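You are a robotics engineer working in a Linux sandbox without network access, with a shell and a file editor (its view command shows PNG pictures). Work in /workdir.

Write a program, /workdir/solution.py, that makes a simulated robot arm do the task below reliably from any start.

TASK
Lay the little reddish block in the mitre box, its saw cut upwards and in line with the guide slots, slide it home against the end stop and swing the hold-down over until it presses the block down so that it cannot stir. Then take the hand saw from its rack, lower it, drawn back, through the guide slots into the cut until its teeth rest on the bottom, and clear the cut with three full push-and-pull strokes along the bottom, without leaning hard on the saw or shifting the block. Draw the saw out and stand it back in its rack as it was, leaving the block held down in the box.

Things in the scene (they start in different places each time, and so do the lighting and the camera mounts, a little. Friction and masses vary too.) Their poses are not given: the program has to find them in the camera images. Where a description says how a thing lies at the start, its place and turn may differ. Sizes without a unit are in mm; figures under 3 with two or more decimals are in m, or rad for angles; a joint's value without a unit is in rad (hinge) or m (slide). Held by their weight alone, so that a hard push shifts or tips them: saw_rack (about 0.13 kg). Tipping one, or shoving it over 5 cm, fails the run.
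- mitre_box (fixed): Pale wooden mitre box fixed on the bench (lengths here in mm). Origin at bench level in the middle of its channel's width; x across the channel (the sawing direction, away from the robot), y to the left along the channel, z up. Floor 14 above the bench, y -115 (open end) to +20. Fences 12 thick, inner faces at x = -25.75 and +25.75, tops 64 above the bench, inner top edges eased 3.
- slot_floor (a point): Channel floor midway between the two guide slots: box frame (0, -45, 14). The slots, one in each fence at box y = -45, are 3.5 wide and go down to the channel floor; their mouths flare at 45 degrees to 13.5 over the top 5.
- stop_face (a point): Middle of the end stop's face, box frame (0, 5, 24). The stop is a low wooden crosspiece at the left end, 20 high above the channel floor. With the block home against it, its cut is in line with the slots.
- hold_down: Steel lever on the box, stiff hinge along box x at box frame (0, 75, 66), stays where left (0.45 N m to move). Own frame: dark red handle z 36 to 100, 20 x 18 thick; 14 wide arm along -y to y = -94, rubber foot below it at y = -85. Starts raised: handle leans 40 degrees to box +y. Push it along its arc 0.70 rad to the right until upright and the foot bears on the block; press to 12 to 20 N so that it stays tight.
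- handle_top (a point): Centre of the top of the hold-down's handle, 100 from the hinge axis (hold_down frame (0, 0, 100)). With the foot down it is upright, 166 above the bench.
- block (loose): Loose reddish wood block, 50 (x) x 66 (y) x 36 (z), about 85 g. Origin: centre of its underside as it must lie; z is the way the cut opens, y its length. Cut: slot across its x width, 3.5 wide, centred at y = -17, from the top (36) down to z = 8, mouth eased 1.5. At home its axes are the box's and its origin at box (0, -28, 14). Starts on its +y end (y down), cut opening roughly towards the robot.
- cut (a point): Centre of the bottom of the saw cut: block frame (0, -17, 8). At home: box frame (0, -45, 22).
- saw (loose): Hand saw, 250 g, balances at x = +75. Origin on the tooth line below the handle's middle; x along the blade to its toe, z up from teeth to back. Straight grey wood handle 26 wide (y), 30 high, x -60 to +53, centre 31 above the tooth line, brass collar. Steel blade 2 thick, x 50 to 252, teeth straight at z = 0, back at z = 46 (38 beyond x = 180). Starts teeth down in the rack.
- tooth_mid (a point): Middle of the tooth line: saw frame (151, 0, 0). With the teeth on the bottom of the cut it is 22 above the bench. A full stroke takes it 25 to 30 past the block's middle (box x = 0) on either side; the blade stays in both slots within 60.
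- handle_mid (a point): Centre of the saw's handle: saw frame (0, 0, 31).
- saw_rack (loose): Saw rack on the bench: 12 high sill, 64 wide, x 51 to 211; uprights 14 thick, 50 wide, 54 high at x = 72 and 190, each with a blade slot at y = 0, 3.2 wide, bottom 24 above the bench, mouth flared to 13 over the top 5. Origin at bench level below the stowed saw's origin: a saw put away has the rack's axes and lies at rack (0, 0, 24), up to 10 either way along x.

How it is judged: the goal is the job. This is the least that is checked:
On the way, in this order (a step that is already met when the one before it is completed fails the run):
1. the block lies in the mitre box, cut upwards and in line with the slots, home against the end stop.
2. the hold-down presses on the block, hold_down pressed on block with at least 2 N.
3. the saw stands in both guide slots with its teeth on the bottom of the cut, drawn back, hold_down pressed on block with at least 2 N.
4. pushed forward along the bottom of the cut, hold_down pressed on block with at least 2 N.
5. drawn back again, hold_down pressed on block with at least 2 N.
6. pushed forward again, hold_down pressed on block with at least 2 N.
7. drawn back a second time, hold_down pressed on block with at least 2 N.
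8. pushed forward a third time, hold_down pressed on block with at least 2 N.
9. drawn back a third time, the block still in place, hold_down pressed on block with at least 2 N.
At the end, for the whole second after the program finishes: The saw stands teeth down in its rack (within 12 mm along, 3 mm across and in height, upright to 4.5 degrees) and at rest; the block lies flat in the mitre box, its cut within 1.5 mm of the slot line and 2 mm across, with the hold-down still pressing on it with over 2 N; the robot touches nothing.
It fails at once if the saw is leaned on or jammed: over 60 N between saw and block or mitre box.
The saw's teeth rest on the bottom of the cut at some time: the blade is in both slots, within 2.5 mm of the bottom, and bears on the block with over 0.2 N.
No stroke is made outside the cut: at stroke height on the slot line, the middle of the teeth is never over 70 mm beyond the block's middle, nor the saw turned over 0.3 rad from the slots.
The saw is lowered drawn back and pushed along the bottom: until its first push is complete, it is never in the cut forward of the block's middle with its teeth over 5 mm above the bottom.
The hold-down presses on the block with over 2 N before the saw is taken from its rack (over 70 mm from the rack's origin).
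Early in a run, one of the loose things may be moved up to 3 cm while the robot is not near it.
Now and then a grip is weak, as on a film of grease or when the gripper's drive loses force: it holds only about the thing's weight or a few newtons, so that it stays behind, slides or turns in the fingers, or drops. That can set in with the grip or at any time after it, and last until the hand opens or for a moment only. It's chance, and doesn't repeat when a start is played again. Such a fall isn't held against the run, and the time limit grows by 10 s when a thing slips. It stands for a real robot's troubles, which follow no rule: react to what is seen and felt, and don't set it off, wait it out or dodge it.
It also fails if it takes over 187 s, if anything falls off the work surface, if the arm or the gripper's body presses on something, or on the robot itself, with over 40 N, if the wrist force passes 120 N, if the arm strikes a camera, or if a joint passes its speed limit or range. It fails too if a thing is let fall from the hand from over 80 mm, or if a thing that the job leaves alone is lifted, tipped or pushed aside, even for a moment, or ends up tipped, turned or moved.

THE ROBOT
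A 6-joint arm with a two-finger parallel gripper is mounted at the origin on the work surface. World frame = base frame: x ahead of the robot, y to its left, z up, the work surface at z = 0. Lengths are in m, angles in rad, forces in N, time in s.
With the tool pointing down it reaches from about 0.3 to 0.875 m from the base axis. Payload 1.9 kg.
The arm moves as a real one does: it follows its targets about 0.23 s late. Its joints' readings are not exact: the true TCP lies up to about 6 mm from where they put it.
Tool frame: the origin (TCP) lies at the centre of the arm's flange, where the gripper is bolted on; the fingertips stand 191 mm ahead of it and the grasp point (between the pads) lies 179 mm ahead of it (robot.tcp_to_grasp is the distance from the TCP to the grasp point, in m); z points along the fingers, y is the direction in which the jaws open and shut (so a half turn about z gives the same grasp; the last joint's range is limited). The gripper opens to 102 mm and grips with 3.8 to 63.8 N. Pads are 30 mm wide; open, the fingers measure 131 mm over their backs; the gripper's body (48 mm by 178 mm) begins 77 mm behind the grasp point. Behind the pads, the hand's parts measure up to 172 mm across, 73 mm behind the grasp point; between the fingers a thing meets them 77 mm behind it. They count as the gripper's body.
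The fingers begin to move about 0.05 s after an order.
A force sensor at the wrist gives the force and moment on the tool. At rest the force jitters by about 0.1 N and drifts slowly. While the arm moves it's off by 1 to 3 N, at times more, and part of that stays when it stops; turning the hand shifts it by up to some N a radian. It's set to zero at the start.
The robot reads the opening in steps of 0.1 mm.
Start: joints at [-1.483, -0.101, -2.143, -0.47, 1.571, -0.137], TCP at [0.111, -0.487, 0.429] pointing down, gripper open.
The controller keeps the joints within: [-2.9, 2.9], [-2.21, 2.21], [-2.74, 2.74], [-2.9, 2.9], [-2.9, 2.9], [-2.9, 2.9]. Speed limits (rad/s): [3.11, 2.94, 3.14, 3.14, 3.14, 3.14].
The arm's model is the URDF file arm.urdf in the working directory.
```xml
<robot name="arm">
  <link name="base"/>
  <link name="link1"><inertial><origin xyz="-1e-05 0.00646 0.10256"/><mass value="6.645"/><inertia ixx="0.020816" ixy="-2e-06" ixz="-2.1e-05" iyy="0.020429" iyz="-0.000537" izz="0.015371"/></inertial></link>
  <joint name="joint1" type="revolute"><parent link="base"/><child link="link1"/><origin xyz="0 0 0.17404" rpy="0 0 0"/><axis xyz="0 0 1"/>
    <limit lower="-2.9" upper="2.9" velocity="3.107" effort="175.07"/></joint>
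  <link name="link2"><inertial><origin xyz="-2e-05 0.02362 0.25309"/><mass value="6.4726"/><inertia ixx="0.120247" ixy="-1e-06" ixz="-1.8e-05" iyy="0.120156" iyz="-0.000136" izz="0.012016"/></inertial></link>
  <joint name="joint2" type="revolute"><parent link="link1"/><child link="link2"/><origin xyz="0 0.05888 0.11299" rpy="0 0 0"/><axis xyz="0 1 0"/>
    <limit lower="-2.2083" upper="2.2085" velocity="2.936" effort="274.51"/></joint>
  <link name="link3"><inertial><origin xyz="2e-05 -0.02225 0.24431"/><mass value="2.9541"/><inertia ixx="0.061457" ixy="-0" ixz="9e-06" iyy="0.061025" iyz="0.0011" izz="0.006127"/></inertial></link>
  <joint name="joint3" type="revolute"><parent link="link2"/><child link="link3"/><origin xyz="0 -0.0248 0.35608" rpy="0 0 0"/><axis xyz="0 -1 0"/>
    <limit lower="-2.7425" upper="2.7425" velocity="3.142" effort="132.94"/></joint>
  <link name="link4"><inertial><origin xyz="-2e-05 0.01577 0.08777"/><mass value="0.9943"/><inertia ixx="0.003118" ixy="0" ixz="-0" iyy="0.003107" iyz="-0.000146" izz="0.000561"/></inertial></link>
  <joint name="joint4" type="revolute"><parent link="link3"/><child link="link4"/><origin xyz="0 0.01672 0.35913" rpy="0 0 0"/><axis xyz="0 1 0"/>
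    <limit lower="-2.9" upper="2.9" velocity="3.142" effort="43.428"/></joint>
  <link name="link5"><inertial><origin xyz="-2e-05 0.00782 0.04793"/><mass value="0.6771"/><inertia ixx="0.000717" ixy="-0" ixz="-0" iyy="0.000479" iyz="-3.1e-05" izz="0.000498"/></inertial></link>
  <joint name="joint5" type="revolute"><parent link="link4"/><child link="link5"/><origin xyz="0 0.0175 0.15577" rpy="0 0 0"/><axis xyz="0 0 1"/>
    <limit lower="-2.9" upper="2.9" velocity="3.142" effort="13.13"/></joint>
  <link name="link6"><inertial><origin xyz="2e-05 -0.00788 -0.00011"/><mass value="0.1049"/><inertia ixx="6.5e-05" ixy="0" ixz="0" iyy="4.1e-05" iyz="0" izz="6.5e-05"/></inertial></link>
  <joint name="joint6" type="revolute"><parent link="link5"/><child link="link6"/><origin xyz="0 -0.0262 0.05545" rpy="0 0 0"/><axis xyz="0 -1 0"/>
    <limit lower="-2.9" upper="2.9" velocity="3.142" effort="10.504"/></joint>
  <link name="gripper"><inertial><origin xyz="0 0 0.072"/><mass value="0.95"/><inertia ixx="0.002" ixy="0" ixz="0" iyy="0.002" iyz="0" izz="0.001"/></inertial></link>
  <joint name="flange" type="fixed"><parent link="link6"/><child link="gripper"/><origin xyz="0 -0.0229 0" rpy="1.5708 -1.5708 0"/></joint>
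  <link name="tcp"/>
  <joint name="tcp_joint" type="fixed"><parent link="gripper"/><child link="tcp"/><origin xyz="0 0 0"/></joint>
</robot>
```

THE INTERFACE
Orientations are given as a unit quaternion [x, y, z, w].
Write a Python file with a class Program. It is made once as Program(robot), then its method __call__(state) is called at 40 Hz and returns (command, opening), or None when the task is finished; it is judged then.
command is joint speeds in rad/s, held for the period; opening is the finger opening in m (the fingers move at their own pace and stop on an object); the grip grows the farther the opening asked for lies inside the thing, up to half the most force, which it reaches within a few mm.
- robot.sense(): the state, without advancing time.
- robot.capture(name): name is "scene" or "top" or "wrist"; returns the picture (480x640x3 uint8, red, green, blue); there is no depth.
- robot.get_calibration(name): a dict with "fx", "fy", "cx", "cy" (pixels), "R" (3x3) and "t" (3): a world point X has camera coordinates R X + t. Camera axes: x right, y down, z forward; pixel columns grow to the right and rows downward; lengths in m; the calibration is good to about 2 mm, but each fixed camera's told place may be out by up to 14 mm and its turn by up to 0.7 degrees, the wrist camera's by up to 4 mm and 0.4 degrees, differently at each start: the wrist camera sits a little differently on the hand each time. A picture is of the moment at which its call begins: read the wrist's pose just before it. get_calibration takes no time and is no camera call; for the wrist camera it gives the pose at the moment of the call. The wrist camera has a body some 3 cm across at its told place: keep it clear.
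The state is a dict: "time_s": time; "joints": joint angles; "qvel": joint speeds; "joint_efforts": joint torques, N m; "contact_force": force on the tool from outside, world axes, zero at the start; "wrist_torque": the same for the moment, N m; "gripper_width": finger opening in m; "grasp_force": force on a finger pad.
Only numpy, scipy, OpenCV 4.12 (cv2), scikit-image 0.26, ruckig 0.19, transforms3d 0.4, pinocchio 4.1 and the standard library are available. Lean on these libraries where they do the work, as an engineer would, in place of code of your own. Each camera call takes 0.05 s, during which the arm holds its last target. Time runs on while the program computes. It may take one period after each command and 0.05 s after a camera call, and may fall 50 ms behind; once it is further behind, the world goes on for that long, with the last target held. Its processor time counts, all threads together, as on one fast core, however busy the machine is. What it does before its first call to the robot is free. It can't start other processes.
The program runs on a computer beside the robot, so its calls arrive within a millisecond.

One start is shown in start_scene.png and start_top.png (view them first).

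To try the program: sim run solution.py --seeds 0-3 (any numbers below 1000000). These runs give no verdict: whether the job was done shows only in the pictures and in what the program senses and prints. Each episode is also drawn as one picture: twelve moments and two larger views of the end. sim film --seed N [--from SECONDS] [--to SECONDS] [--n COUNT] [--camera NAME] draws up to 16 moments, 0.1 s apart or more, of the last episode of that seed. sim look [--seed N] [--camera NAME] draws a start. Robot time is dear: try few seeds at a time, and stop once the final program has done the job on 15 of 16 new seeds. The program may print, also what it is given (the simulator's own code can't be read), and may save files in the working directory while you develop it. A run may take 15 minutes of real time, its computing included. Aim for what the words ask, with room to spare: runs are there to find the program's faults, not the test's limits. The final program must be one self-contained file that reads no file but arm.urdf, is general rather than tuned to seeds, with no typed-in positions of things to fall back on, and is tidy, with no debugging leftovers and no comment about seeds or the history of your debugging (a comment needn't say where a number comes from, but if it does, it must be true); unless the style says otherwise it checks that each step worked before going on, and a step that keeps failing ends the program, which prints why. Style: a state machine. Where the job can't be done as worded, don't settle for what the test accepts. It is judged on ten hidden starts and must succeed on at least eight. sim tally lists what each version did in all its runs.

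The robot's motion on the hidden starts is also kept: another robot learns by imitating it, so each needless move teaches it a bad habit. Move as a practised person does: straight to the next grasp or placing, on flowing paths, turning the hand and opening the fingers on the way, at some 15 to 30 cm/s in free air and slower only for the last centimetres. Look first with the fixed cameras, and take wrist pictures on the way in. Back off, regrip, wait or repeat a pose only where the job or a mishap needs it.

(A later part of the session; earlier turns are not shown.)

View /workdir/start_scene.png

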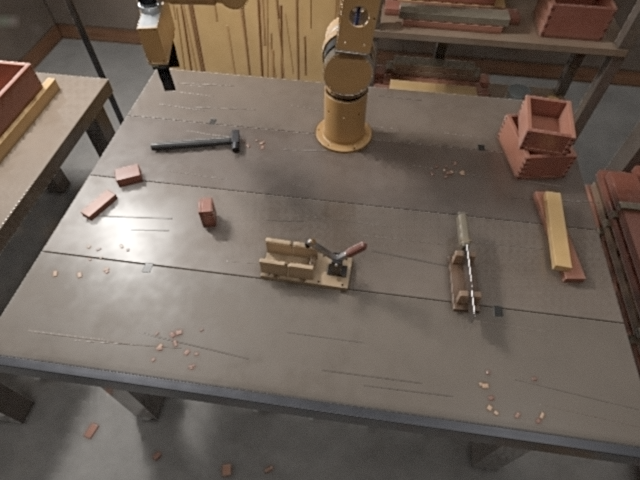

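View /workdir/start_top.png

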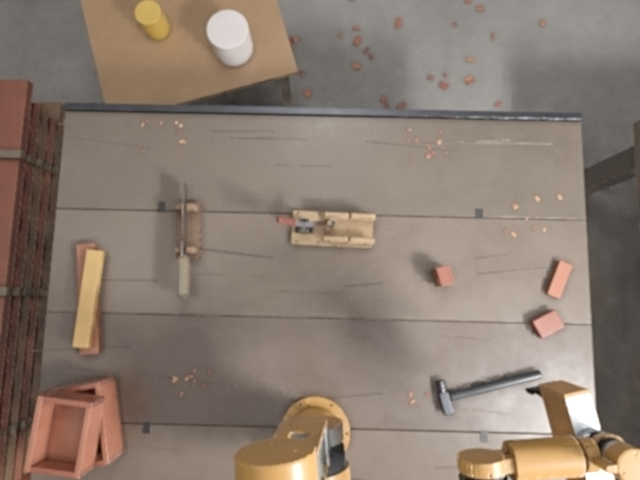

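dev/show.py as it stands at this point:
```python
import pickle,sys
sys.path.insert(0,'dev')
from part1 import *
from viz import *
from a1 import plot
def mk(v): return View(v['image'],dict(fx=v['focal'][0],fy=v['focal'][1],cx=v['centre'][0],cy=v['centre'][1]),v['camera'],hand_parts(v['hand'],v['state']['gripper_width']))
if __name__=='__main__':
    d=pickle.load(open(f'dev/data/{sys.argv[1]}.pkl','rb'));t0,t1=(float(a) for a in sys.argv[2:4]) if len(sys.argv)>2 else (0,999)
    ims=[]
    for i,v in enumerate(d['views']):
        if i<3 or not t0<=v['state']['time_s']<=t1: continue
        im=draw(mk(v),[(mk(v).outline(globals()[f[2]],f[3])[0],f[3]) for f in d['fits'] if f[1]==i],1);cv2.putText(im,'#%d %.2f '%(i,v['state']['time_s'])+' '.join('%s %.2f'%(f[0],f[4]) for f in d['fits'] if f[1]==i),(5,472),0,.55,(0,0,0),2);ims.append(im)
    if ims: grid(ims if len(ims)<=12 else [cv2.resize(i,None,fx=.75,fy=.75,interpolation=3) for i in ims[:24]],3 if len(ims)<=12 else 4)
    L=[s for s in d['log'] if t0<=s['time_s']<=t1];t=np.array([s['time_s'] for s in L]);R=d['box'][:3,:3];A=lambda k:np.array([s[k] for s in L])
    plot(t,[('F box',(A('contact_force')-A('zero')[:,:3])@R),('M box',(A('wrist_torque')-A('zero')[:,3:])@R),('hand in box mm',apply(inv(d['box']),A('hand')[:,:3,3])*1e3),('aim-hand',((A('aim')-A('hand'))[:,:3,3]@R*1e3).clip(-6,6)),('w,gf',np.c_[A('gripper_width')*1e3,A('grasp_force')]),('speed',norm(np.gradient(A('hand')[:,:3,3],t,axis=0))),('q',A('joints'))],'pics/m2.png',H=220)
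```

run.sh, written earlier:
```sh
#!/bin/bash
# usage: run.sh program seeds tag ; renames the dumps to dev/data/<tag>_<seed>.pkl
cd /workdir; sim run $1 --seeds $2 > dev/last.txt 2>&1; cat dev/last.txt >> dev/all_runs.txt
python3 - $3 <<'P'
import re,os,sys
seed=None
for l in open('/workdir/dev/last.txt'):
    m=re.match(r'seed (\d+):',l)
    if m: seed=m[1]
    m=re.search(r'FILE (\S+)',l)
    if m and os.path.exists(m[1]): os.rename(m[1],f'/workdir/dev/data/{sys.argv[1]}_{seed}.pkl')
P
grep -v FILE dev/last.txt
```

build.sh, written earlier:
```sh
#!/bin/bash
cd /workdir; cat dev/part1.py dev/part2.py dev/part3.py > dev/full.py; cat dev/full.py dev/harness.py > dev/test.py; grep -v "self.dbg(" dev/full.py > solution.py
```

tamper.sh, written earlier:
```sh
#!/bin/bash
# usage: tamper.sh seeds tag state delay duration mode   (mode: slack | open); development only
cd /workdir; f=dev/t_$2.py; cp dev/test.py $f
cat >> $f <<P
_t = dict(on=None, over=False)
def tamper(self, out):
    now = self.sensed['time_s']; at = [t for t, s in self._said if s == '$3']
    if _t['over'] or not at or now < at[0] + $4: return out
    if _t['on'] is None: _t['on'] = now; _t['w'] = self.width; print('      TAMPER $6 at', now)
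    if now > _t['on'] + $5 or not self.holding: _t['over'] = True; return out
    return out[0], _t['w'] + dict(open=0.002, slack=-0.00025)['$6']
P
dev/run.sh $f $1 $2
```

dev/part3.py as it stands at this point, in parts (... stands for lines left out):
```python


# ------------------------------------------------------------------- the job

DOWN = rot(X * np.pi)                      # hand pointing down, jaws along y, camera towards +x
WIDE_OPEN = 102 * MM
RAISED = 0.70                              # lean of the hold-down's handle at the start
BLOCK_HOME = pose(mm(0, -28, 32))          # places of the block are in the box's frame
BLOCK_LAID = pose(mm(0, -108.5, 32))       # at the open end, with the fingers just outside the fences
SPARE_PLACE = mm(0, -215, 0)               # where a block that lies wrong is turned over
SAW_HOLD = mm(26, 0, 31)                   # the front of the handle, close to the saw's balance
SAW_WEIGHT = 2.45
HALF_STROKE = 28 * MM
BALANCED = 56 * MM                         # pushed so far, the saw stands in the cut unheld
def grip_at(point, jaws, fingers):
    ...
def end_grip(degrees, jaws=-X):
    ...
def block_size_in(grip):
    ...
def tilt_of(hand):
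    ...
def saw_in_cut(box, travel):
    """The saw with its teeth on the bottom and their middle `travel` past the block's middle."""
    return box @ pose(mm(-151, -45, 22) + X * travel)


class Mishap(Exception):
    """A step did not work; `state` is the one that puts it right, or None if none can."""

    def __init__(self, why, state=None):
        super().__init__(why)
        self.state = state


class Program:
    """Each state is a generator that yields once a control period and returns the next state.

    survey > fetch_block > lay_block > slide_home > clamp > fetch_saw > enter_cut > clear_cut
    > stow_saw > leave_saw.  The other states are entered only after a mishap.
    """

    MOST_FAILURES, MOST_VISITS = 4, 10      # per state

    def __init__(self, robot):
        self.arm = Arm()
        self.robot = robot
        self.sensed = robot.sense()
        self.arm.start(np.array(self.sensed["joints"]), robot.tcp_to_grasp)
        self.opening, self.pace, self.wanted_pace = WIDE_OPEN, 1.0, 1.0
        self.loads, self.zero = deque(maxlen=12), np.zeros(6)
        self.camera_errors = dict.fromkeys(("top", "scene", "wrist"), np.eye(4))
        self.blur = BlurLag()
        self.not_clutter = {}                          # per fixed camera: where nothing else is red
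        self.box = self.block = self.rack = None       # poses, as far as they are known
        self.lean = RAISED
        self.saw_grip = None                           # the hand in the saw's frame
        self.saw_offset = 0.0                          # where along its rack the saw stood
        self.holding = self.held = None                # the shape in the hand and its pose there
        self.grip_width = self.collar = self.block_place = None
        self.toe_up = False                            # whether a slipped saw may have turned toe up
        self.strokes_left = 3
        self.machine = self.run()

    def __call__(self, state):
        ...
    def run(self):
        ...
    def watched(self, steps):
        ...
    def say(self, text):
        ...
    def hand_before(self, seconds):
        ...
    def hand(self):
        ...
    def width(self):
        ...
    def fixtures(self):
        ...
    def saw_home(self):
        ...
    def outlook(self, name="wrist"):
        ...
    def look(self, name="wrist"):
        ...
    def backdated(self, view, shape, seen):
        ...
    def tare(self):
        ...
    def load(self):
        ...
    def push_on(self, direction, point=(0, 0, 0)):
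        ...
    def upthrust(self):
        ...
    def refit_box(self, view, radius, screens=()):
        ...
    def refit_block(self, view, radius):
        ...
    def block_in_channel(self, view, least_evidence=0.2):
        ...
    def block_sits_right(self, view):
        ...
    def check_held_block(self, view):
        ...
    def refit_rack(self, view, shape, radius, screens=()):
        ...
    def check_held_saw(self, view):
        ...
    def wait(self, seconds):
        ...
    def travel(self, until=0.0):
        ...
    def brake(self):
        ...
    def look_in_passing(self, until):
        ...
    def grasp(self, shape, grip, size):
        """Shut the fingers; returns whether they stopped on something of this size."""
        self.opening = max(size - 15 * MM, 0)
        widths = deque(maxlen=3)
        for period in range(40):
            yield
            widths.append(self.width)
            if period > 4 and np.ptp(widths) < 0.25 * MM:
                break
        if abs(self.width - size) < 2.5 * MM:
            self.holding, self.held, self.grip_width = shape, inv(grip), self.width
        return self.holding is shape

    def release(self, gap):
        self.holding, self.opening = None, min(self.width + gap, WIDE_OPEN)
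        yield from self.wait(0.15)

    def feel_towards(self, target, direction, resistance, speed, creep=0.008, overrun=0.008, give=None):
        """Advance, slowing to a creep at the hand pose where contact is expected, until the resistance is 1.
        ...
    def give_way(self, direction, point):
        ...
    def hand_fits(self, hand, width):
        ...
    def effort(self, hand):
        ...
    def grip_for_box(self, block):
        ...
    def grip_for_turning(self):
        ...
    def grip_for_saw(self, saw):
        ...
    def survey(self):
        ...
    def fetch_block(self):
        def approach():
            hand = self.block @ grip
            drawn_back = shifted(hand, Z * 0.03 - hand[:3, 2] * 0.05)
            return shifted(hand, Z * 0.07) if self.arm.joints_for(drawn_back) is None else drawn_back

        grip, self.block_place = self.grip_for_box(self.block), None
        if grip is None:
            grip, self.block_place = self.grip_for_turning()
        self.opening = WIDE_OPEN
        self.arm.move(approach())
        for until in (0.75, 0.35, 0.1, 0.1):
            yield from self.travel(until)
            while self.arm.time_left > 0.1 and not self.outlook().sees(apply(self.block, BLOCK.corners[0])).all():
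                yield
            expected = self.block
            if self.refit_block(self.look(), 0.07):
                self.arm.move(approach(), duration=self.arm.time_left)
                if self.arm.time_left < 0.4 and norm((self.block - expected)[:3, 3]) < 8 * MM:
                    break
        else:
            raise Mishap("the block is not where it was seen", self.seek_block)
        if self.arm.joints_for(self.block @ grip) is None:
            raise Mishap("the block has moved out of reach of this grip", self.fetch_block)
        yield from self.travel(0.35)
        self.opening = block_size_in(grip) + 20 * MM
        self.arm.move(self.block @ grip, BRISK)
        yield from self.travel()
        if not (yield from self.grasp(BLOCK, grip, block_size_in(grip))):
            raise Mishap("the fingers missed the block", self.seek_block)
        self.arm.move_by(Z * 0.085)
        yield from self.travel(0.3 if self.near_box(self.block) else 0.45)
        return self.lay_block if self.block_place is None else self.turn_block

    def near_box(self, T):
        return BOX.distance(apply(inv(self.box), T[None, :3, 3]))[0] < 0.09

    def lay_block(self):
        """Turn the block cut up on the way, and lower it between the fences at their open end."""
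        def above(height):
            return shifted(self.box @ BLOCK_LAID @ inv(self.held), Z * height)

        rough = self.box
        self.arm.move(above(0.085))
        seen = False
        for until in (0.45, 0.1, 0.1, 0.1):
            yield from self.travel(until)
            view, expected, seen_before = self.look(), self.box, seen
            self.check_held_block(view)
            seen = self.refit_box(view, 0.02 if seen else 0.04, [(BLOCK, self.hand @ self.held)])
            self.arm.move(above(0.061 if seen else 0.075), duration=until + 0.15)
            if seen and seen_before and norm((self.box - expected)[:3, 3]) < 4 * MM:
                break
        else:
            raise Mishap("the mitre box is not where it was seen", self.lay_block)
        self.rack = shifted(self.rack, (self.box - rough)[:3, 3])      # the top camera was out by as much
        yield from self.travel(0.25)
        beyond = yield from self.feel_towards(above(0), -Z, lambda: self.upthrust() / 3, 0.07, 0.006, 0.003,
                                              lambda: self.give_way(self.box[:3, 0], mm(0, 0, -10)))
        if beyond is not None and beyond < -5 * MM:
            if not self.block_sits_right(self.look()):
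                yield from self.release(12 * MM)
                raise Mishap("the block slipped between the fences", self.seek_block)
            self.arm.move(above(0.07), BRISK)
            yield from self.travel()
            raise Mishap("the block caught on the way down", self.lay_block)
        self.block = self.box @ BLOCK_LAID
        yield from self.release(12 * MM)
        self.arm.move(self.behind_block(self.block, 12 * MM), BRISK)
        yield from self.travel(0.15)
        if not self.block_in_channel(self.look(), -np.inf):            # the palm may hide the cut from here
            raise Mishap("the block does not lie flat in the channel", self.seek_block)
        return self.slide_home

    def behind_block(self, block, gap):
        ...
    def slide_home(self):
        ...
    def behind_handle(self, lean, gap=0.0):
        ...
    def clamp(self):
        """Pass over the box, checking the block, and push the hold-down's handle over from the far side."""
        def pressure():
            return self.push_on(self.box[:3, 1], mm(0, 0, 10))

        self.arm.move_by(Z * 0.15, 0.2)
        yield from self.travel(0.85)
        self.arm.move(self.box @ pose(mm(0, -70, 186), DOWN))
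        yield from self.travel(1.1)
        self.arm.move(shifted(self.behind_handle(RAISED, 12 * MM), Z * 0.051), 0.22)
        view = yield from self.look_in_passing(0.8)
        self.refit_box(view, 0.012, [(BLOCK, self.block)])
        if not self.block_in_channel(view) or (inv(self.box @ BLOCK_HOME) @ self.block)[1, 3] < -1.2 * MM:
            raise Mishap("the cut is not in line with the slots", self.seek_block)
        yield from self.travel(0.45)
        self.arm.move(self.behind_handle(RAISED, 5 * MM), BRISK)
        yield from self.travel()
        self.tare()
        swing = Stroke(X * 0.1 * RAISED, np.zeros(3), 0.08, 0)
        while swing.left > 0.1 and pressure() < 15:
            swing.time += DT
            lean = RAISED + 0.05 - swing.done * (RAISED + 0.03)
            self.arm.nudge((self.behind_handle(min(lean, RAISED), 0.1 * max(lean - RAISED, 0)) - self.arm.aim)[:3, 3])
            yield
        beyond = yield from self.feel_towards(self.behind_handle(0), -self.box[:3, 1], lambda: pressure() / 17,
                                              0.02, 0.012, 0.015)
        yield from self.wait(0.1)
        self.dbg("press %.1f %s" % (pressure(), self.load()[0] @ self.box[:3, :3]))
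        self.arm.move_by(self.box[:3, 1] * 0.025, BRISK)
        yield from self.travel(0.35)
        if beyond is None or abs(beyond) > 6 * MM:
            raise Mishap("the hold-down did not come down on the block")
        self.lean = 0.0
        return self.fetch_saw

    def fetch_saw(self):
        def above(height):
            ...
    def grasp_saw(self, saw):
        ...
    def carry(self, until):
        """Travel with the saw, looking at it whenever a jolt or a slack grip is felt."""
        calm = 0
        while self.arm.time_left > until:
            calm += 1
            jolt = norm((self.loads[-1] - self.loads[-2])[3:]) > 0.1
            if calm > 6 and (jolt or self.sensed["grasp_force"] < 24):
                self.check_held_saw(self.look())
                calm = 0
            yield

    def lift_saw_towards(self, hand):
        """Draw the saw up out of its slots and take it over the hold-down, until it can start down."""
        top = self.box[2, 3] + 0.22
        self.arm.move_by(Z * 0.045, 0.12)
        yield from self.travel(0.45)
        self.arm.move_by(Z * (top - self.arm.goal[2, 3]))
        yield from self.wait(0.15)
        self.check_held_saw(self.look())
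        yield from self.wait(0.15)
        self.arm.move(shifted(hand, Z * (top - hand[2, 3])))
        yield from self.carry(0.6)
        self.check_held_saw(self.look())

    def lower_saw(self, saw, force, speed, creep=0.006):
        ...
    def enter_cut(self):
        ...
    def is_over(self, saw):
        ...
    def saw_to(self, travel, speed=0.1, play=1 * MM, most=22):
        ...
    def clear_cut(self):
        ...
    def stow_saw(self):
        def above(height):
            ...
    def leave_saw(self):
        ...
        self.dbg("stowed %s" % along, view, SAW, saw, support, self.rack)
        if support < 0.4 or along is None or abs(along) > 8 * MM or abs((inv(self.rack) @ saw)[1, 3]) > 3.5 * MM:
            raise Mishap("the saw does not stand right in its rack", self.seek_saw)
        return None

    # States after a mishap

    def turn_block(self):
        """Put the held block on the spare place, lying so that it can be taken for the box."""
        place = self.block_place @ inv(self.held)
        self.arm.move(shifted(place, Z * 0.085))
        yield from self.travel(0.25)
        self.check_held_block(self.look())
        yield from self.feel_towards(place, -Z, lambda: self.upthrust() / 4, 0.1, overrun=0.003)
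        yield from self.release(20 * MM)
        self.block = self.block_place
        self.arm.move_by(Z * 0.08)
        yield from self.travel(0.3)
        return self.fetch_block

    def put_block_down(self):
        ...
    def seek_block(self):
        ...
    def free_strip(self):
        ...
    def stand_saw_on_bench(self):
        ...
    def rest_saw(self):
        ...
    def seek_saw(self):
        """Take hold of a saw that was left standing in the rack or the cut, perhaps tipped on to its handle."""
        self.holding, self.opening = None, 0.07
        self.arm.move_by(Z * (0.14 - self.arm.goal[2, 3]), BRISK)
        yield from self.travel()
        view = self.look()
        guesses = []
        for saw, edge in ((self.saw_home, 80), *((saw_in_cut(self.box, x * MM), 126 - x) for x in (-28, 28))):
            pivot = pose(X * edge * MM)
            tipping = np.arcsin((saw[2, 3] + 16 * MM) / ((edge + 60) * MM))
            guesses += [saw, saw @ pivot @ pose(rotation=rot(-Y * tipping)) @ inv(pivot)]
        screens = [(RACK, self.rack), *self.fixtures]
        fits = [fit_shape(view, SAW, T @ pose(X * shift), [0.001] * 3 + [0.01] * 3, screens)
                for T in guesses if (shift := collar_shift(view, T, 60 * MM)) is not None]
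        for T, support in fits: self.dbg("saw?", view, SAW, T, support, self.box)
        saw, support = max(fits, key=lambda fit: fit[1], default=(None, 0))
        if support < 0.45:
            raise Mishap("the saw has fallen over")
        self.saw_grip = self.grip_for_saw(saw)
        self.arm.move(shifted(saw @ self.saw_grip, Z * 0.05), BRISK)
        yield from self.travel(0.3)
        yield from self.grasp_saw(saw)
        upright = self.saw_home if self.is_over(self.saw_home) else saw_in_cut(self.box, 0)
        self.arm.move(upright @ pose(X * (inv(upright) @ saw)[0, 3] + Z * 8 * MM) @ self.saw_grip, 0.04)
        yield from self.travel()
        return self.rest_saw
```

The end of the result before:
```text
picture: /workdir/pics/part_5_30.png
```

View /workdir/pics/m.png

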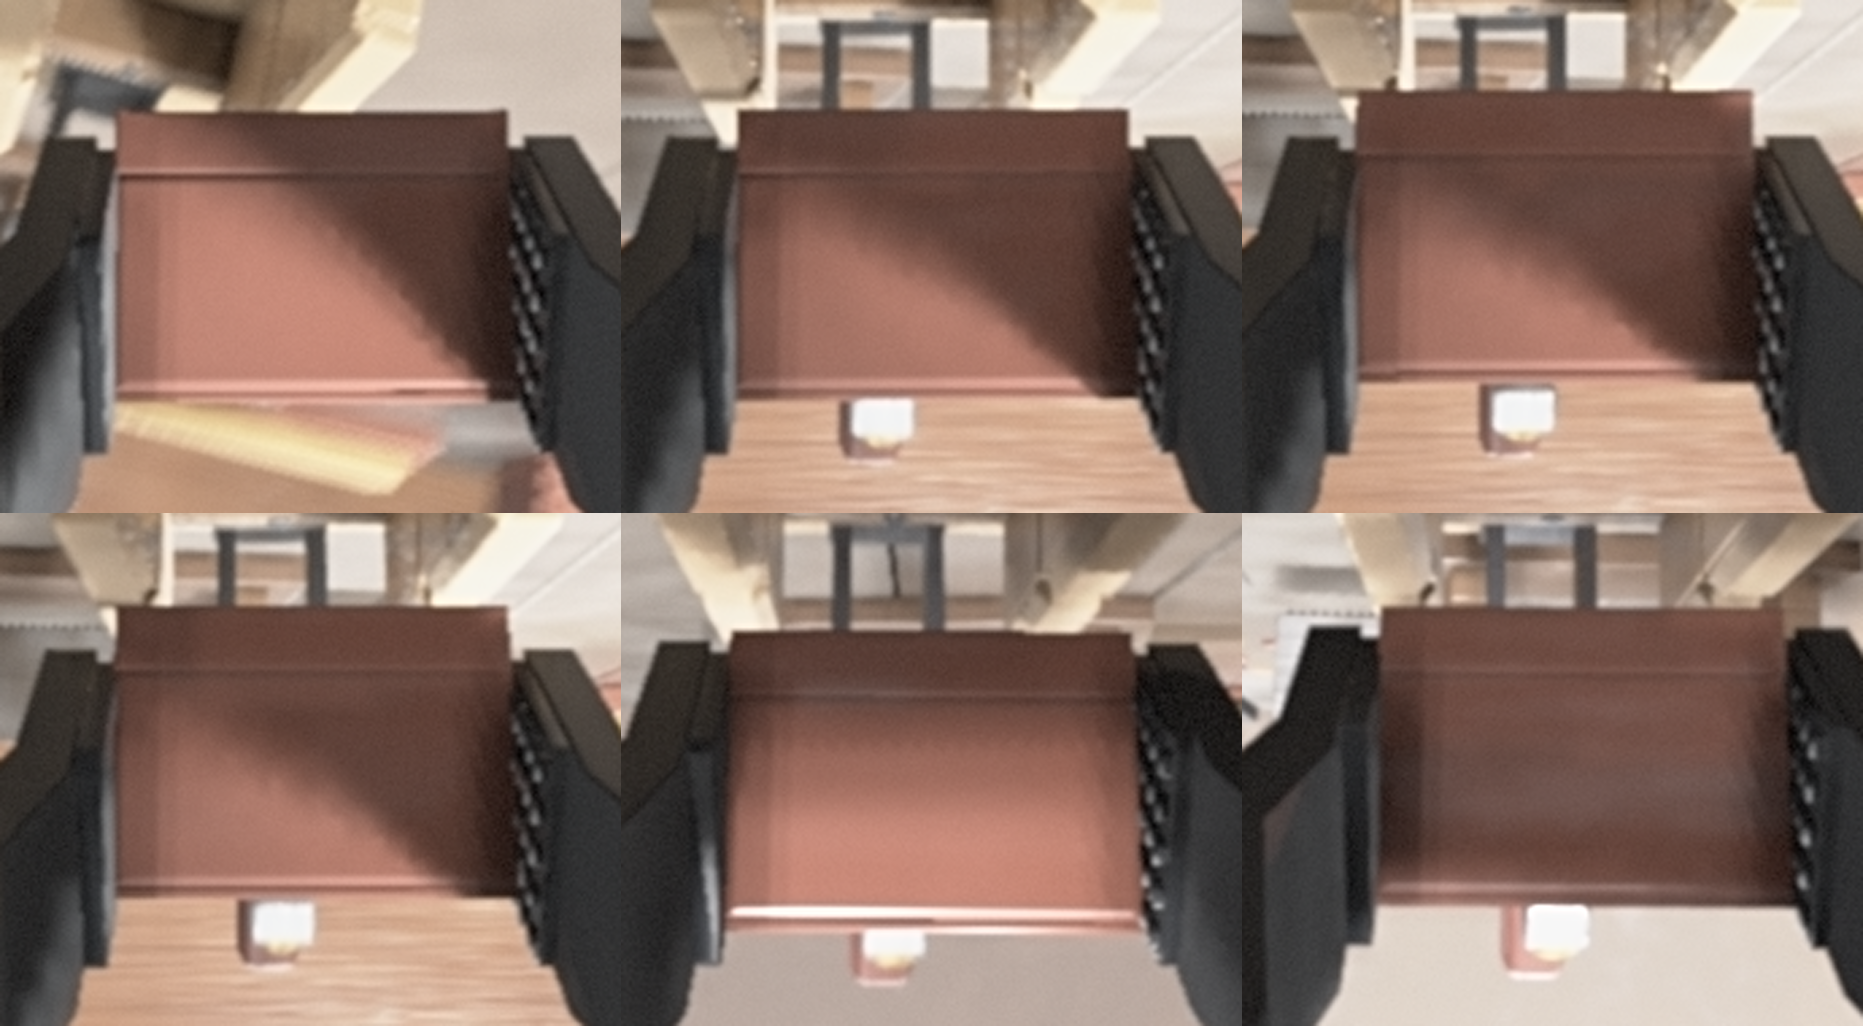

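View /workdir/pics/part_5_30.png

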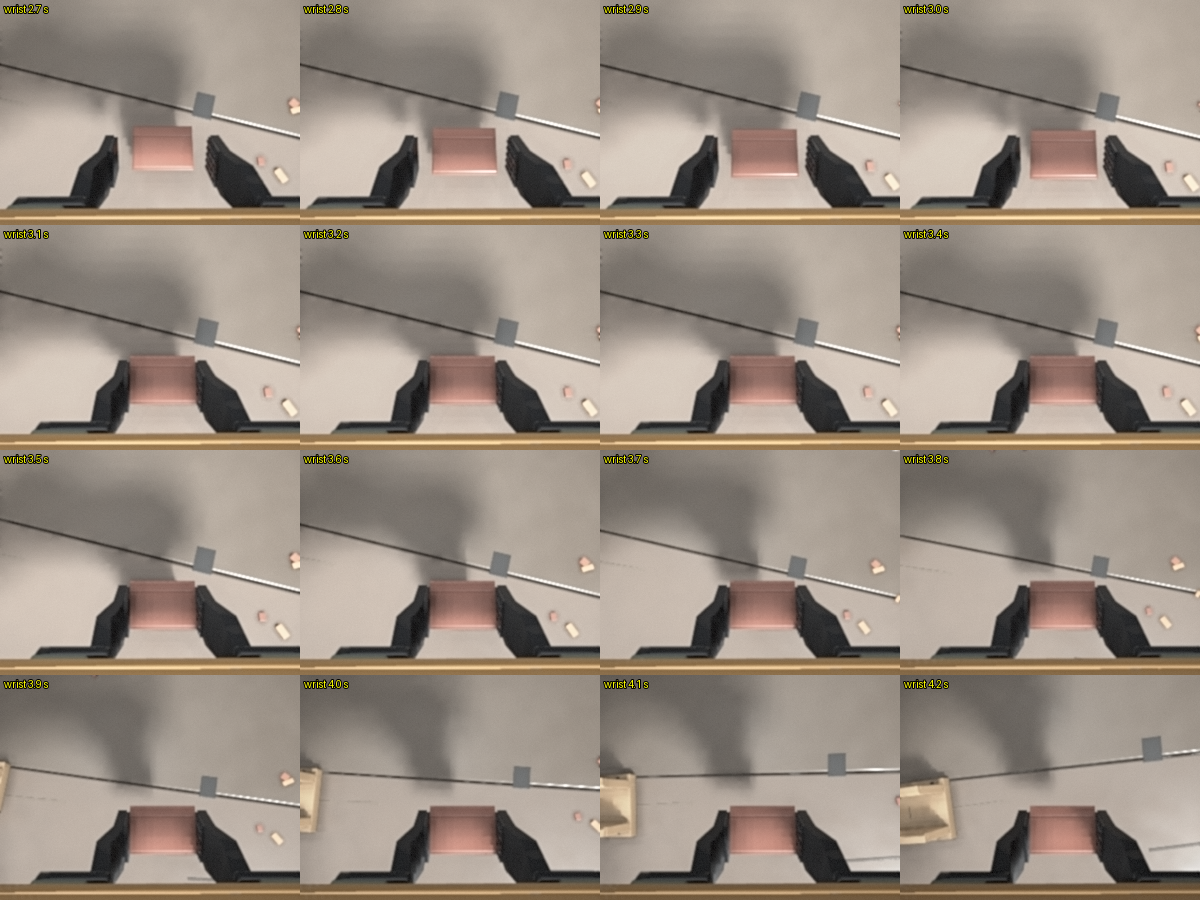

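```bash
cd /workdir && python3 - <<'E'
s=open('dev/part3.py').read()
def rep(a,b,n=1):
    global s
    assert s.count(a)==n,(a,s.count(a))
    s=s.replace(a,b)
rep('''        self.opening = max(size - 15 * MM, 0)
        widths = deque(maxlen=3)
        for period in range(40):
            yield
            widths.append(self.width)
            if period > 4 and''','''        while self.opening > size - 2 * MM:
            self.opening -= (0.05 if self.opening < size + 8 * MM else 0.16) * DT
            yield
        self.opening = max(size - 15 * MM, 0)
        widths = deque(maxlen=3)
        for period in range(40):
            yield
            widths.append(self.width)
            if period > 2 and''')
rep('"""Shut the fingers; returns','"""Shut the fingers gently; returns')
rep('''        self.arm.move(self.block @ grip, BRISK)
        yield from self.travel()
        if not (yield from self.grasp(BLOCK, grip, block_size_in(grip))):
            raise Mishap("the fingers missed the block", self.seek_block)
        self.arm.move_by(Z * 0.085)
        yield from self.travel(0.3 if self.near_box(self.block) else 0.45)
''','''        self.arm.move(self.block @ grip, BRISK)
        yield from self.travel(0.3)
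        self.block_grip = grip
        return self.take_block

    def take_block(self):
        """Centre the fingers by a last look, grip the block and lift it."""
        self.refit_block(self.look(), 0.006)
        self.arm.move(self.block @ self.block_grip, BRISK, 0.3)
        yield from self.travel()
        if not (yield from self.grasp(BLOCK, self.block_grip, block_size_in(self.block_grip))):
            raise Mishap("the fingers missed the block", self.seek_block)
        self.arm.move_by(Z * 0.085)
        yield from self.lift_off(0.3 if self.near_box(self.block) else 0.45, self.regrip_block)
''')
rep('''    def release(self, gap):''','''    def lift_off(self, until, regrip):
        """Travel at the start of a lift, while a weak grip can still be renewed on the spot."""
        for _ in self.travel(until):
            if self.sensed["grasp_force"] < FIRM_GRIP:
                raise Mishap("the grip is weak", regrip)
            yield

    def release(self, gap):''')
rep('self.sensed["grasp_force"] < 24','self.sensed["grasp_force"] < FIRM_GRIP')
rep("WIDE_OPEN = 102 * MM\n","WIDE_OPEN = 102 * MM\nFIRM_GRIP = 24.0                           # a sound grip gives about 32 N on a pad\n")
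rep('''        self.saw_grip = None                           # the hand in the saw's frame''','''        self.block_grip = self.saw_grip = None         # the hand in their frames''')
rep('''    survey > fetch_block > lay_block > slide_home > clamp > fetch_saw > enter_cut > clear_cut
    > stow_saw''','''    survey > fetch_block > take_block > lay_block > slide_home > clamp > fetch_saw > enter_cut
    > clear_cut > stow_saw''')
rep('''        yield from self.travel(0.45)
        self.arm.move_by(Z * (top - self.arm.goal[2, 3]))
        yield from self.wait(0.15)
        self.check_held_saw(self.look())
        yield from self.wait(0.15)
''','''        yield from self.lift_off(0.45, self.rest_saw)
        self.arm.move_by(Z * (top - self.arm.goal[2, 3]))
        yield from self.lift_off(self.arm.time_left - 0.14, self.rest_saw)
        self.check_held_saw(self.look())
        yield from self.lift_off(self.arm.time_left - 0.14, self.rest_saw)
''')
rep('''        rough = self.box
''','''        def resistance():
            """A block that hangs askew touches early with one end, and is pressed flat."""
            return self.upthrust() / (3 if self.hand[2, 3] < above(3 * MM)[2, 3] else 14)

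        rough = self.box
''')
rep("above(0), -Z, lambda: self.upthrust() / 3, 0.07,","above(0), -Z, resistance, 0.07,")
rep('''    def turn_block(self):''','''    def regrip_block(self):
        """Set the block back where it has just been taken from, and let go."""
        self.tare()
        yield from self.feel_towards(self.block @ self.block_grip, -Z, lambda: self.upthrust() / 5, 0.04, overrun=0)
        yield from self.release(20 * MM)
        yield from self.wait(0.1)
        return self.take_block

    def turn_block(self):''')
rep('''        upright = self.saw_home if self.is_over(self.saw_home) else saw_in_cut(self.box, 0)
''','''        in_rack = self.is_over(self.saw_home)
        if in_rack and self.strokes_left and abs(saw[2, 0]) < 0.02:
            return self.enter_cut
        upright = self.saw_home if in_rack else saw_in_cut(self.box, 0)
''')
open('dev/part3.py','w').write(s)
E
dev/build.sh; cat dev/tamper.sh; dev/run.sh dev/test.py 30,33 r | grep -v "collar.* 0.00 \["
```

```text
#!/bin/bash
# usage: tamper.sh seeds tag state delay duration mode   (mode: slack | open); development only
cd /workdir; f=dev/t_$2.py; cp dev/test.py $f
cat >> $f <<P
_t = dict(on=None, over=False)
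def tamper(self, out):
    now = self.sensed['time_s']; at = [t for t, s in self._said if s == '$3']
    if _t['over'] or not at or now < at[0] + $4: return out
    if _t['on'] is None: _t['on'] = now; _t['w'] = self.width; print('      TAMPER $6 at', now)
    if now > _t['on'] + $5 or not self.holding: _t['over'] = True; return out
    _t['d'] = _t.get('d', -0.0001) + np.clip(self.sensed['grasp_force'] - 3.0, -2, 4) * 6e-6
    return out[0], _t['w'] + dict(open=0.002, slack=_t['d'])['$6']
P
dev/run.sh $f $1 $2
seed 30: ran (36.75 s)
  peaks (forces smoothed over 0.04 s; joint_speed as a share of its limit): {'wrist_N': 18.86, 'joint_speed': 0.5}
  printed:
      0.00 s  survey
           0.17 mount 0.86 [-0.55  -3.456 -2.333]
      0.17 s  fetch_block
           1.55 block      0.66 [ 535.9 -415.3   34.1] [-62.02 -79.54  79.54]
           1.55 lag 5.0
           1.95 block      0.59 [ 534.4 -416.7   34. ] [-61.51 -80.    80.03]
           1.95 lag 13.1
      2.62 s  take_block
           2.62 block      0.77 [ 532.1 -417.7   33.3] [-61.63 -79.51  79.56]
           2.62 lag 11.1
      3.60 s  lay_block
           5.47 held       0.75 [ 0.   1.5 -0.1] [ 0.3  -0.01  0.  ]
           5.47 box        0.57 [544.  -41.4   1.1] [-0.01  0.01  0.71]
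           5.47 lag 11.1
           6.03 held       0.87 [-0.   2.8 -0.3] [ 0.54  0.   -0.  ]
           6.03 box        0.53 [543.3 -43.3   0.1] [-0.03 -0.    1.16]
           6.03 lag 10.7
           7.78 beyond 0.4
           8.75 chan 0.38  0.88 [   0.  -107.5   32. ] [ 0.    0.   -0.01]
      8.75 s  slide_home
          10.65 beyond 0.3
     10.75 s  clamp
          12.95 box        0.60 [543.1 -42.5   0.1] [-0.    0.02  1.55]
          12.95 lag 10.7
          12.95 chan 1.26  0.77 [ -0.  -28.4  32. ] [ 0. -0. -0.]
          16.10 beyond -1.0
          16.20 press 18.8 [-4.797 17.793  4.687]
     16.35 s  fetch_saw
          17.23 rack       0.52 [474.9 208.8   0.2] [-0.01  0.01 -7.36]
          17.23 lag 10.7
          17.88 rack       0.69 [475.2 207.7  -0.7] [ 0.01  0.01 -7.27]
          17.88 lag 10.2
          17.88 offset -0.0004999999999999831
          18.88 collar -0.0002499999999999794
     18.88 s  enter_cut
          23.43 beyond -1.0
     23.43 s  clear_cut
     30.02 s  stow_saw
          32.45 rack       0.63 [476. 208.  -0.] [-0.    0.01 -7.07]
          32.45 lag 10.2
          32.90 rack       0.69 [475.2 207.3  -0.8] [ 0.    0.01 -7.14]
          32.90 lag 10.4
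          34.55 beyond -0.5
     34.55 s  leave_saw
          35.40 rack       0.73 [474.9 207.3  -0.3] [ 0.    0.01 -7.15]
          35.40 lag 10.4
          35.40 stowed 2.0816681711721685e-17 0.77 [ 0.7  0.8 23.6] [-0.    0.   -0.06]
     35.40 s  job done
seed 33: ran (40.25 s)
  peaks (forces smoothed over 0.04 s; joint_speed as a share of its limit): {'wrist_N': 17.5, 'joint_speed': 0.48}
  printed:
      0.00 s  survey
           0.17 mount 0.90 [-1.41   2.216  0.051]
      0.17 s  fetch_block
           1.60 block      0.68 [ 536.1 -345.2   32.4] [-73.84 -61.66  61.65]
           1.60 lag 5.0
           2.05 block      0.55 [ 537.  -328.7   32.5] [-73.76 -61.6   61.61]
           2.05 lag 5.0
           2.35 block      0.78 [ 536.1 -328.9   32.9] [-73.72 -61.53  61.54]
           2.35 lag 6.3
      3.02 s  take_block
           3.02 block      0.63 [ 535.7 -329.3   32.5] [-73.69 -61.51  61.53]
           3.02 lag 4.6
      4.00 s  lay_block
           5.72 held       0.81 [-0.   0.3  0.1] [ 0.01 -0.01 -0.  ]
           5.72 box        0.69 [567.9 -61.5   0.9] [-0.02 -0.01 -4.85]
           5.72 lag 4.6
           6.28 held       0.89 [-0.  -0.1  0.2] [-0.08 -0.01 -0.  ]
           6.28 box        0.62 [567.4 -62.5  -0.1] [-0.03 -0.02 -4.57]
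           6.28 lag 5.4
           8.03 beyond 0.3
           9.00 chan 0.00  0.85 [   0.  -108.5   32. ] [-0.    0.   -0.02]
      9.00 s  slide_home
          10.90 beyond 0.2
     11.00 s  clamp
          13.10 box        0.71 [567.5 -62.7  -0.1] [-0.    0.02 -4.15]
          13.10 lag 5.4
          13.10 chan 1.26  0.73 [ -0.  -27.3  32. ] [ 0.   -0.   -0.01]
          16.12 beyond -2.1
          16.23 press 18.5 [-0.493 17.245  0.63 ]
     16.40 s  fetch_saw
          17.60 rack       0.47 [432.2 277.    0. ] [ 0.   -0.01  0.76]
          17.60 lag 5.4
          18.20 rack       0.74 [433.1 276.9  -0.5] [-0.   -0.    0.33]
          18.20 lag 5.3
          18.20 offset -0.0034999999999999858
          19.20 collar 2.0816681711721685e-17
     19.20 s  enter_cut
     19.35 s  the grip is weak
     19.55 s  rest_saw
          19.95 rested False True 5.551115123125783e-17
          20.77 collar 2.0816681711721685e-17
     20.77 s  enter_cut
          26.57 beyond 1.2
     26.57 s  clear_cut
     33.17 s  stow_saw
          35.80 rack       0.75 [433.3 277.3   0.1] [-0.01 -0.01  0.27]
          35.80 lag 5.3
          36.25 rack       0.80 [433.1 276.8  -0.4] [-0.   -0.01  0.37]
          36.25 lag 5.3
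          38.05 beyond 0.9
     38.05 s  leave_saw
          38.90 rack       0.73 [432.9 276.5  -0.5] [-0.   -0.01  0.37]
          38.90 lag 5.3
          38.90 stowed 0.0007500000000000215 0.71 [-2.7 -0.4 23.7] [ 0.01 -0.   -0.18]
     38.90 s  job done
seed 30 drawn, picture: /workdir/pics/film_53_30.png
seed 33 drawn, picture: /workdir/pics/film_53_33.png
2 run
```

```bash
cd /workdir && python3 dev/show.py r_33
```

View /workdir/pics/m2.png

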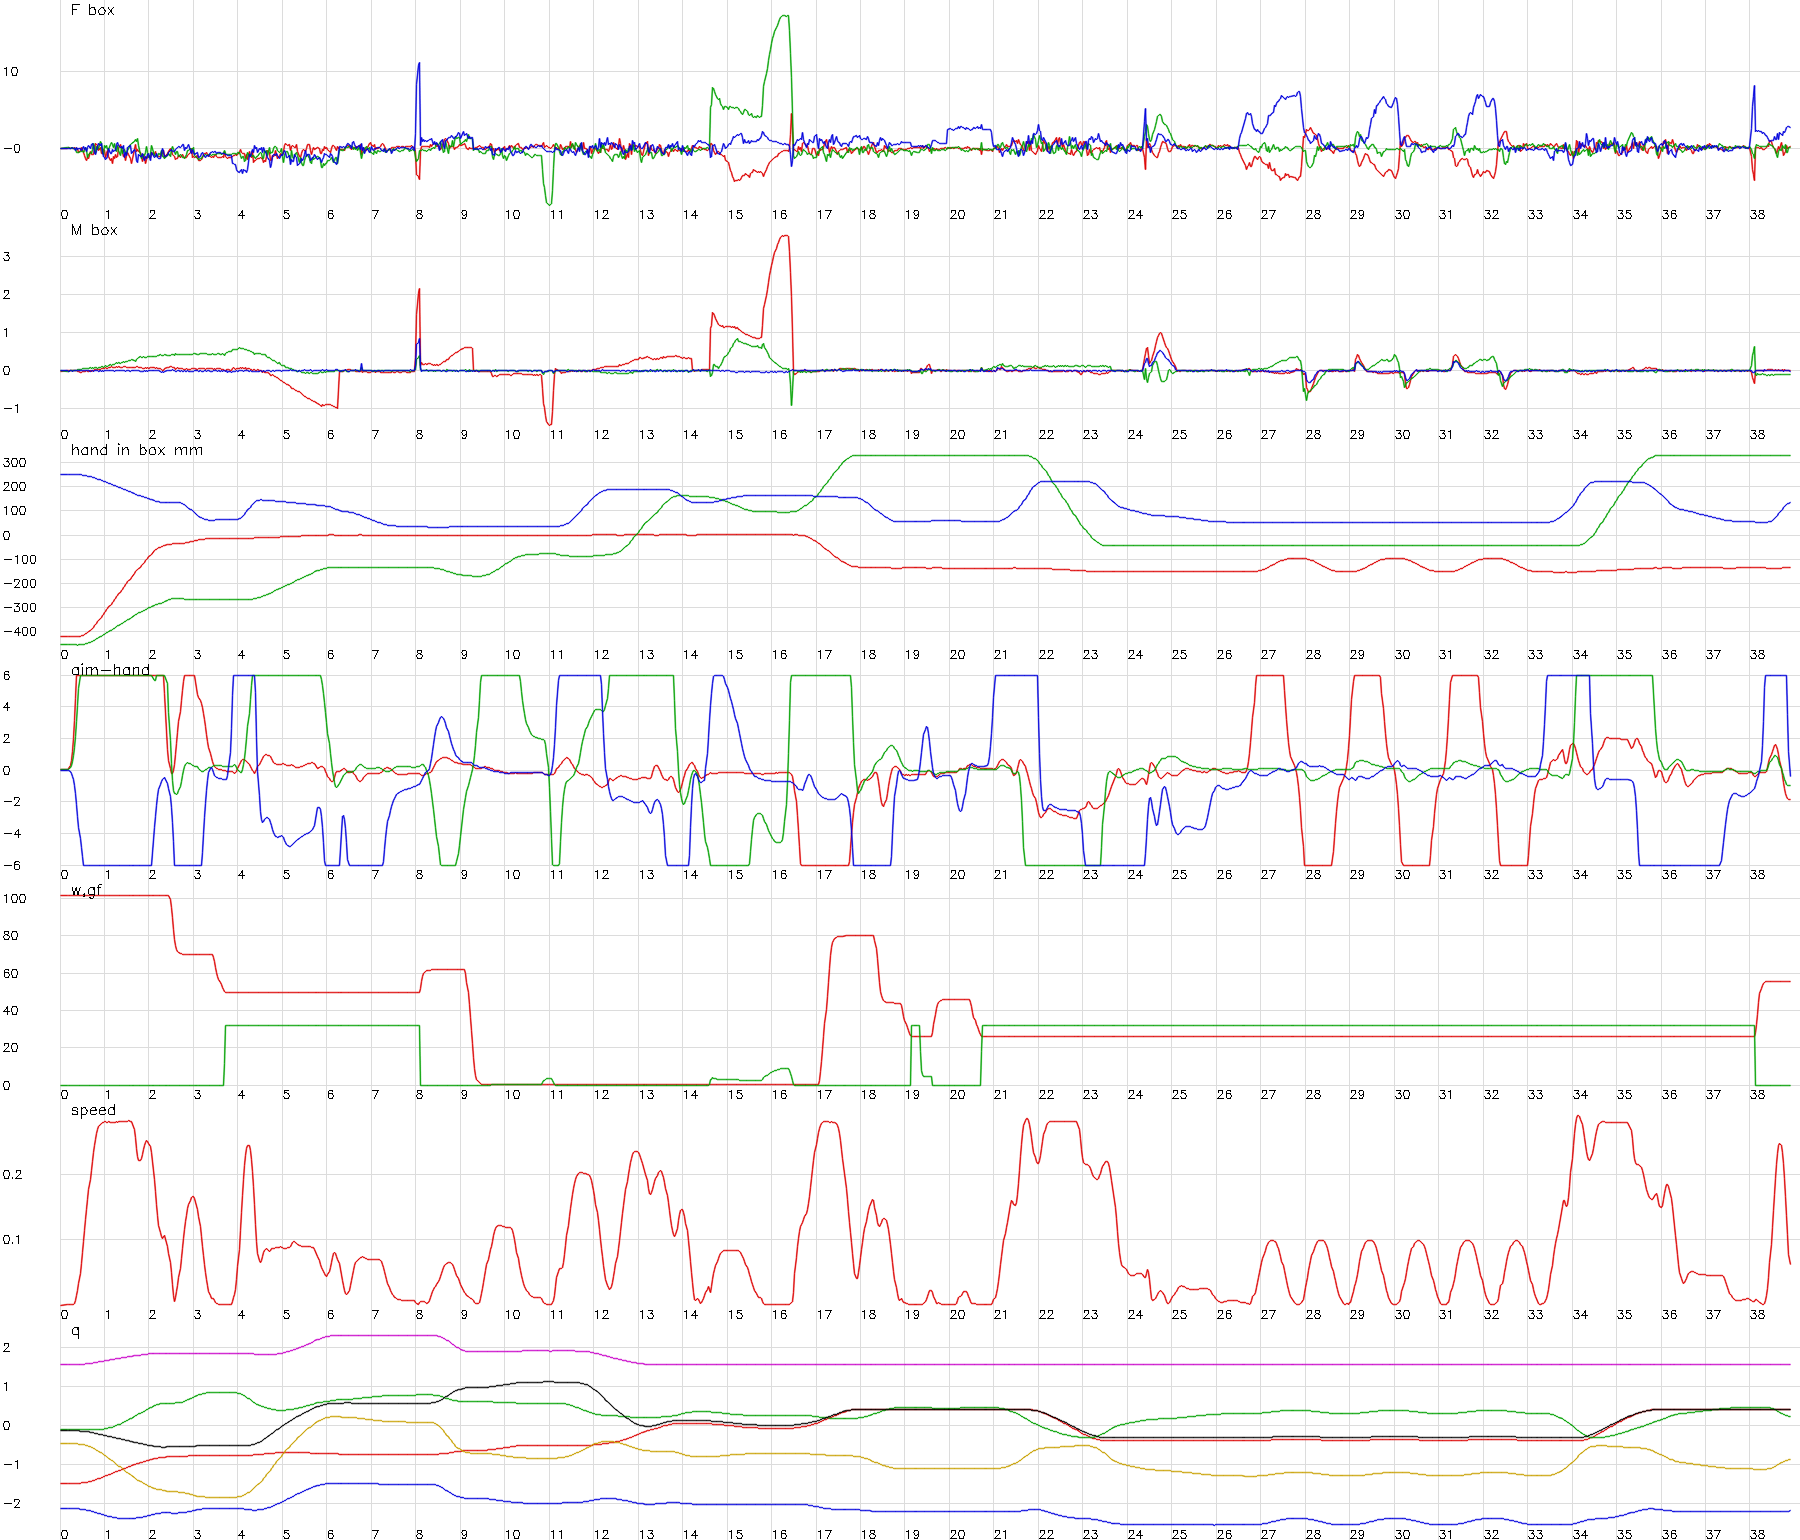

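```bash
cd /workdir && dev/tamper.sh 34 th take_block 0.8 5 slack | grep -v "collar.* 0.00 \[\| lag "; dev/tamper.sh 35 tg clear_cut 2.2 0.4 open | grep -v "collar.* 0.00 \[\| lag "
```

```text
seed 34: ran (39.1 s)
  peaks (forces smoothed over 0.04 s; joint_speed as a share of its limit): {'wrist_N': 19.7, 'joint_speed': 0.44}
  printed:
      0.00 s  survey
           0.17 mount 0.92 [ 1.131 -3.498 -0.579]
      0.17 s  fetch_block
           1.45 block      0.71 [ 450.7 -296.7   33.1] [-57.95 -84.56  84.55]
           1.90 block      0.86 [ 451.  -296.7   33.4] [-58.01 -84.3   84.31]
      2.58 s  take_block
           2.58 block      0.88 [ 451.1 -296.6   32.6] [-58.07 -84.24  84.21]
          TAMPER slack at 3.375
      3.48 s  the grip is weak
      3.67 s  regrip_block
           4.60 beyond: nothing met
      4.85 s  take_block
           4.85 block      0.88 [ 451.  -296.7   33.5] [-57.99 -84.34  84.3 ]
      5.83 s  lay_block
           7.75 held       0.89 [-0.   0.5  0.1] [-0.06  0.01 -0.  ]
           7.75 box        0.57 [559.4  84.7   0.3] [-0.04 -0.01  2.36]
           8.30 held       0.88 [-0.   0.7  0.2] [ 0.01  0.01 -0.  ]
           8.30 box        0.60 [559.1  84.7   0.3] [-0.03 -0.02  2.45]
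          10.07 beyond 0.5
          11.05 chan 1.26  0.91 [  -0.  -108.1   32. ] [-0.   -0.    0.03]
     11.05 s  slide_home
          12.95 beyond 0.1
     13.05 s  clamp
          15.15 box        0.72 [559.7  83.4   0.5] [-0.01  0.02  2.66]
          15.15 chan 1.26  0.82 [ -0.  -27.6  32. ] [ 0.   -0.   -0.04]
          18.12 beyond -2.1
          18.23 press 19.1 [ 5.823 17.911 -5.146]
     18.38 s  fetch_saw
          19.18 rack       0.65 [438.5 328.7   0.1] [0.03 0.01 6.38]
          19.77 rack       0.75 [438.6 329.7   0.1] [-0.    0.    6.03]
          19.77 offset 0.0005000000000000178
          20.77 collar -0.0002499999999999794
     20.77 s  enter_cut
          25.82 beyond -0.2
     25.82 s  clear_cut
     32.42 s  stow_saw
          34.80 rack       0.77 [438.8 329.1   0.4] [-0.01 -0.    6.16]
          35.25 rack       0.75 [438.6 329.4   0.2] [-0.01 -0.    6.15]
          36.90 beyond -0.5
     36.90 s  leave_saw
          37.75 rack       0.73 [438.5 329.7   0.1] [-0.    0.    5.95]
          37.75 stowed 2.0816681711721685e-17 0.70 [ 0.8  0.8 23.2] [-0.02 -0.    0.27]
     37.75 s  job done
seed 34 drawn, picture: /workdir/pics/film_54_34.png
1 run
seed 35: ran (47.25 s)
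  peaks (forces smoothed over 0.04 s; joint_speed as a share of its limit): {'wrist_N': 23.46, 'joint_speed': 0.62}
  printed:
      0.00 s  survey
           0.17 mount 0.89 [-1.608 -2.693 -3.731]
      0.17 s  fetch_block
           1.85 block      0.71 [ 461.5 -336.    32.9] [-88.13 -21.46  21.45]
           1.93 block      0.81 [ 461.3 -336.    33.2] [-88.08 -21.2   21.2 ]
      2.60 s  take_block
           2.60 block      0.79 [ 461.2 -335.9   33.5] [-88.03 -21.11  21.13]
      3.58 s  lay_block
           5.03 held       0.82 [0.1 0.3 0.7] [-0.12 -0.02  0.01]
           5.03 box        0.71 [ 670.4 -100.3    1.1] [-0.03  0.02  7.43]
           5.60 held       0.87 [0.  0.2 0.7] [-0.02 -0.01  0.  ]
           5.60 box        0.60 [ 670.6 -100.6    0.7] [-0.05 -0.01  7.39]
           7.50 beyond 1.2
           8.40 chan 1.26  0.81 [  -0. -108.   32.] [-0.   -0.    0.02]
      8.40 s  slide_home
          10.38 beyond 0.8
     10.47 s  clamp
          12.57 box        0.72 [ 670.6 -100.6    0.4] [0.   0.03 7.53]
          12.57 chan 1.26  0.84 [  0.  -28.1  32. ] [0.   0.   0.05]
          15.62 beyond -1.5
          15.72 press 18.6 [-10.297  17.474   9.053]
     15.90 s  fetch_saw
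          17.07 rack       0.50 [419.6 152.6  -0.1] [0.02 0.   6.87]
          17.68 rack       0.75 [419.8 153.1   0. ] [-0.    0.01  6.72]
          17.68 offset 0.004000000000000021
          18.68 collar 2.0816681711721685e-17
     18.68 s  enter_cut
     18.82 s  the grip is weak
     19.02 s  rest_saw
          19.43 rested False True 5.551115123125783e-17
          20.25 collar -0.0002499999999999794
     20.25 s  enter_cut
          25.77 beyond 1.0
     25.77 s  clear_cut
          TAMPER open at 27.975
     28.57 s  the saw jams in the cut
     28.57 s  enter_cut
     28.73 s  the saw slipped in the fingers
     28.98 s  rest_saw
          33.48 rested True False -0.007999999999999952
          34.35 collar -0.0014999999999999805
     36.52 s  clear_cut
     40.88 s  stow_saw
          43.35 rack       0.79 [420.  153.    0.7] [-0.01 -0.    6.79]
          43.80 rack       0.79 [419.8 153.1   0.5] [-0.    0.01  6.75]
          45.05 beyond -4.7
     45.05 s  leave_saw
          45.90 rack       0.78 [419.9 153.2  -0. ] [-0.    0.01  6.65]
          45.90 stowed 0.0030000000000000235 0.69 [ 7.9  1.1 23.5] [-0.   -0.    0.04]
     45.90 s  job done
seed 35 drawn, picture: /workdir/pics/film_55_35.png
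1 run
```

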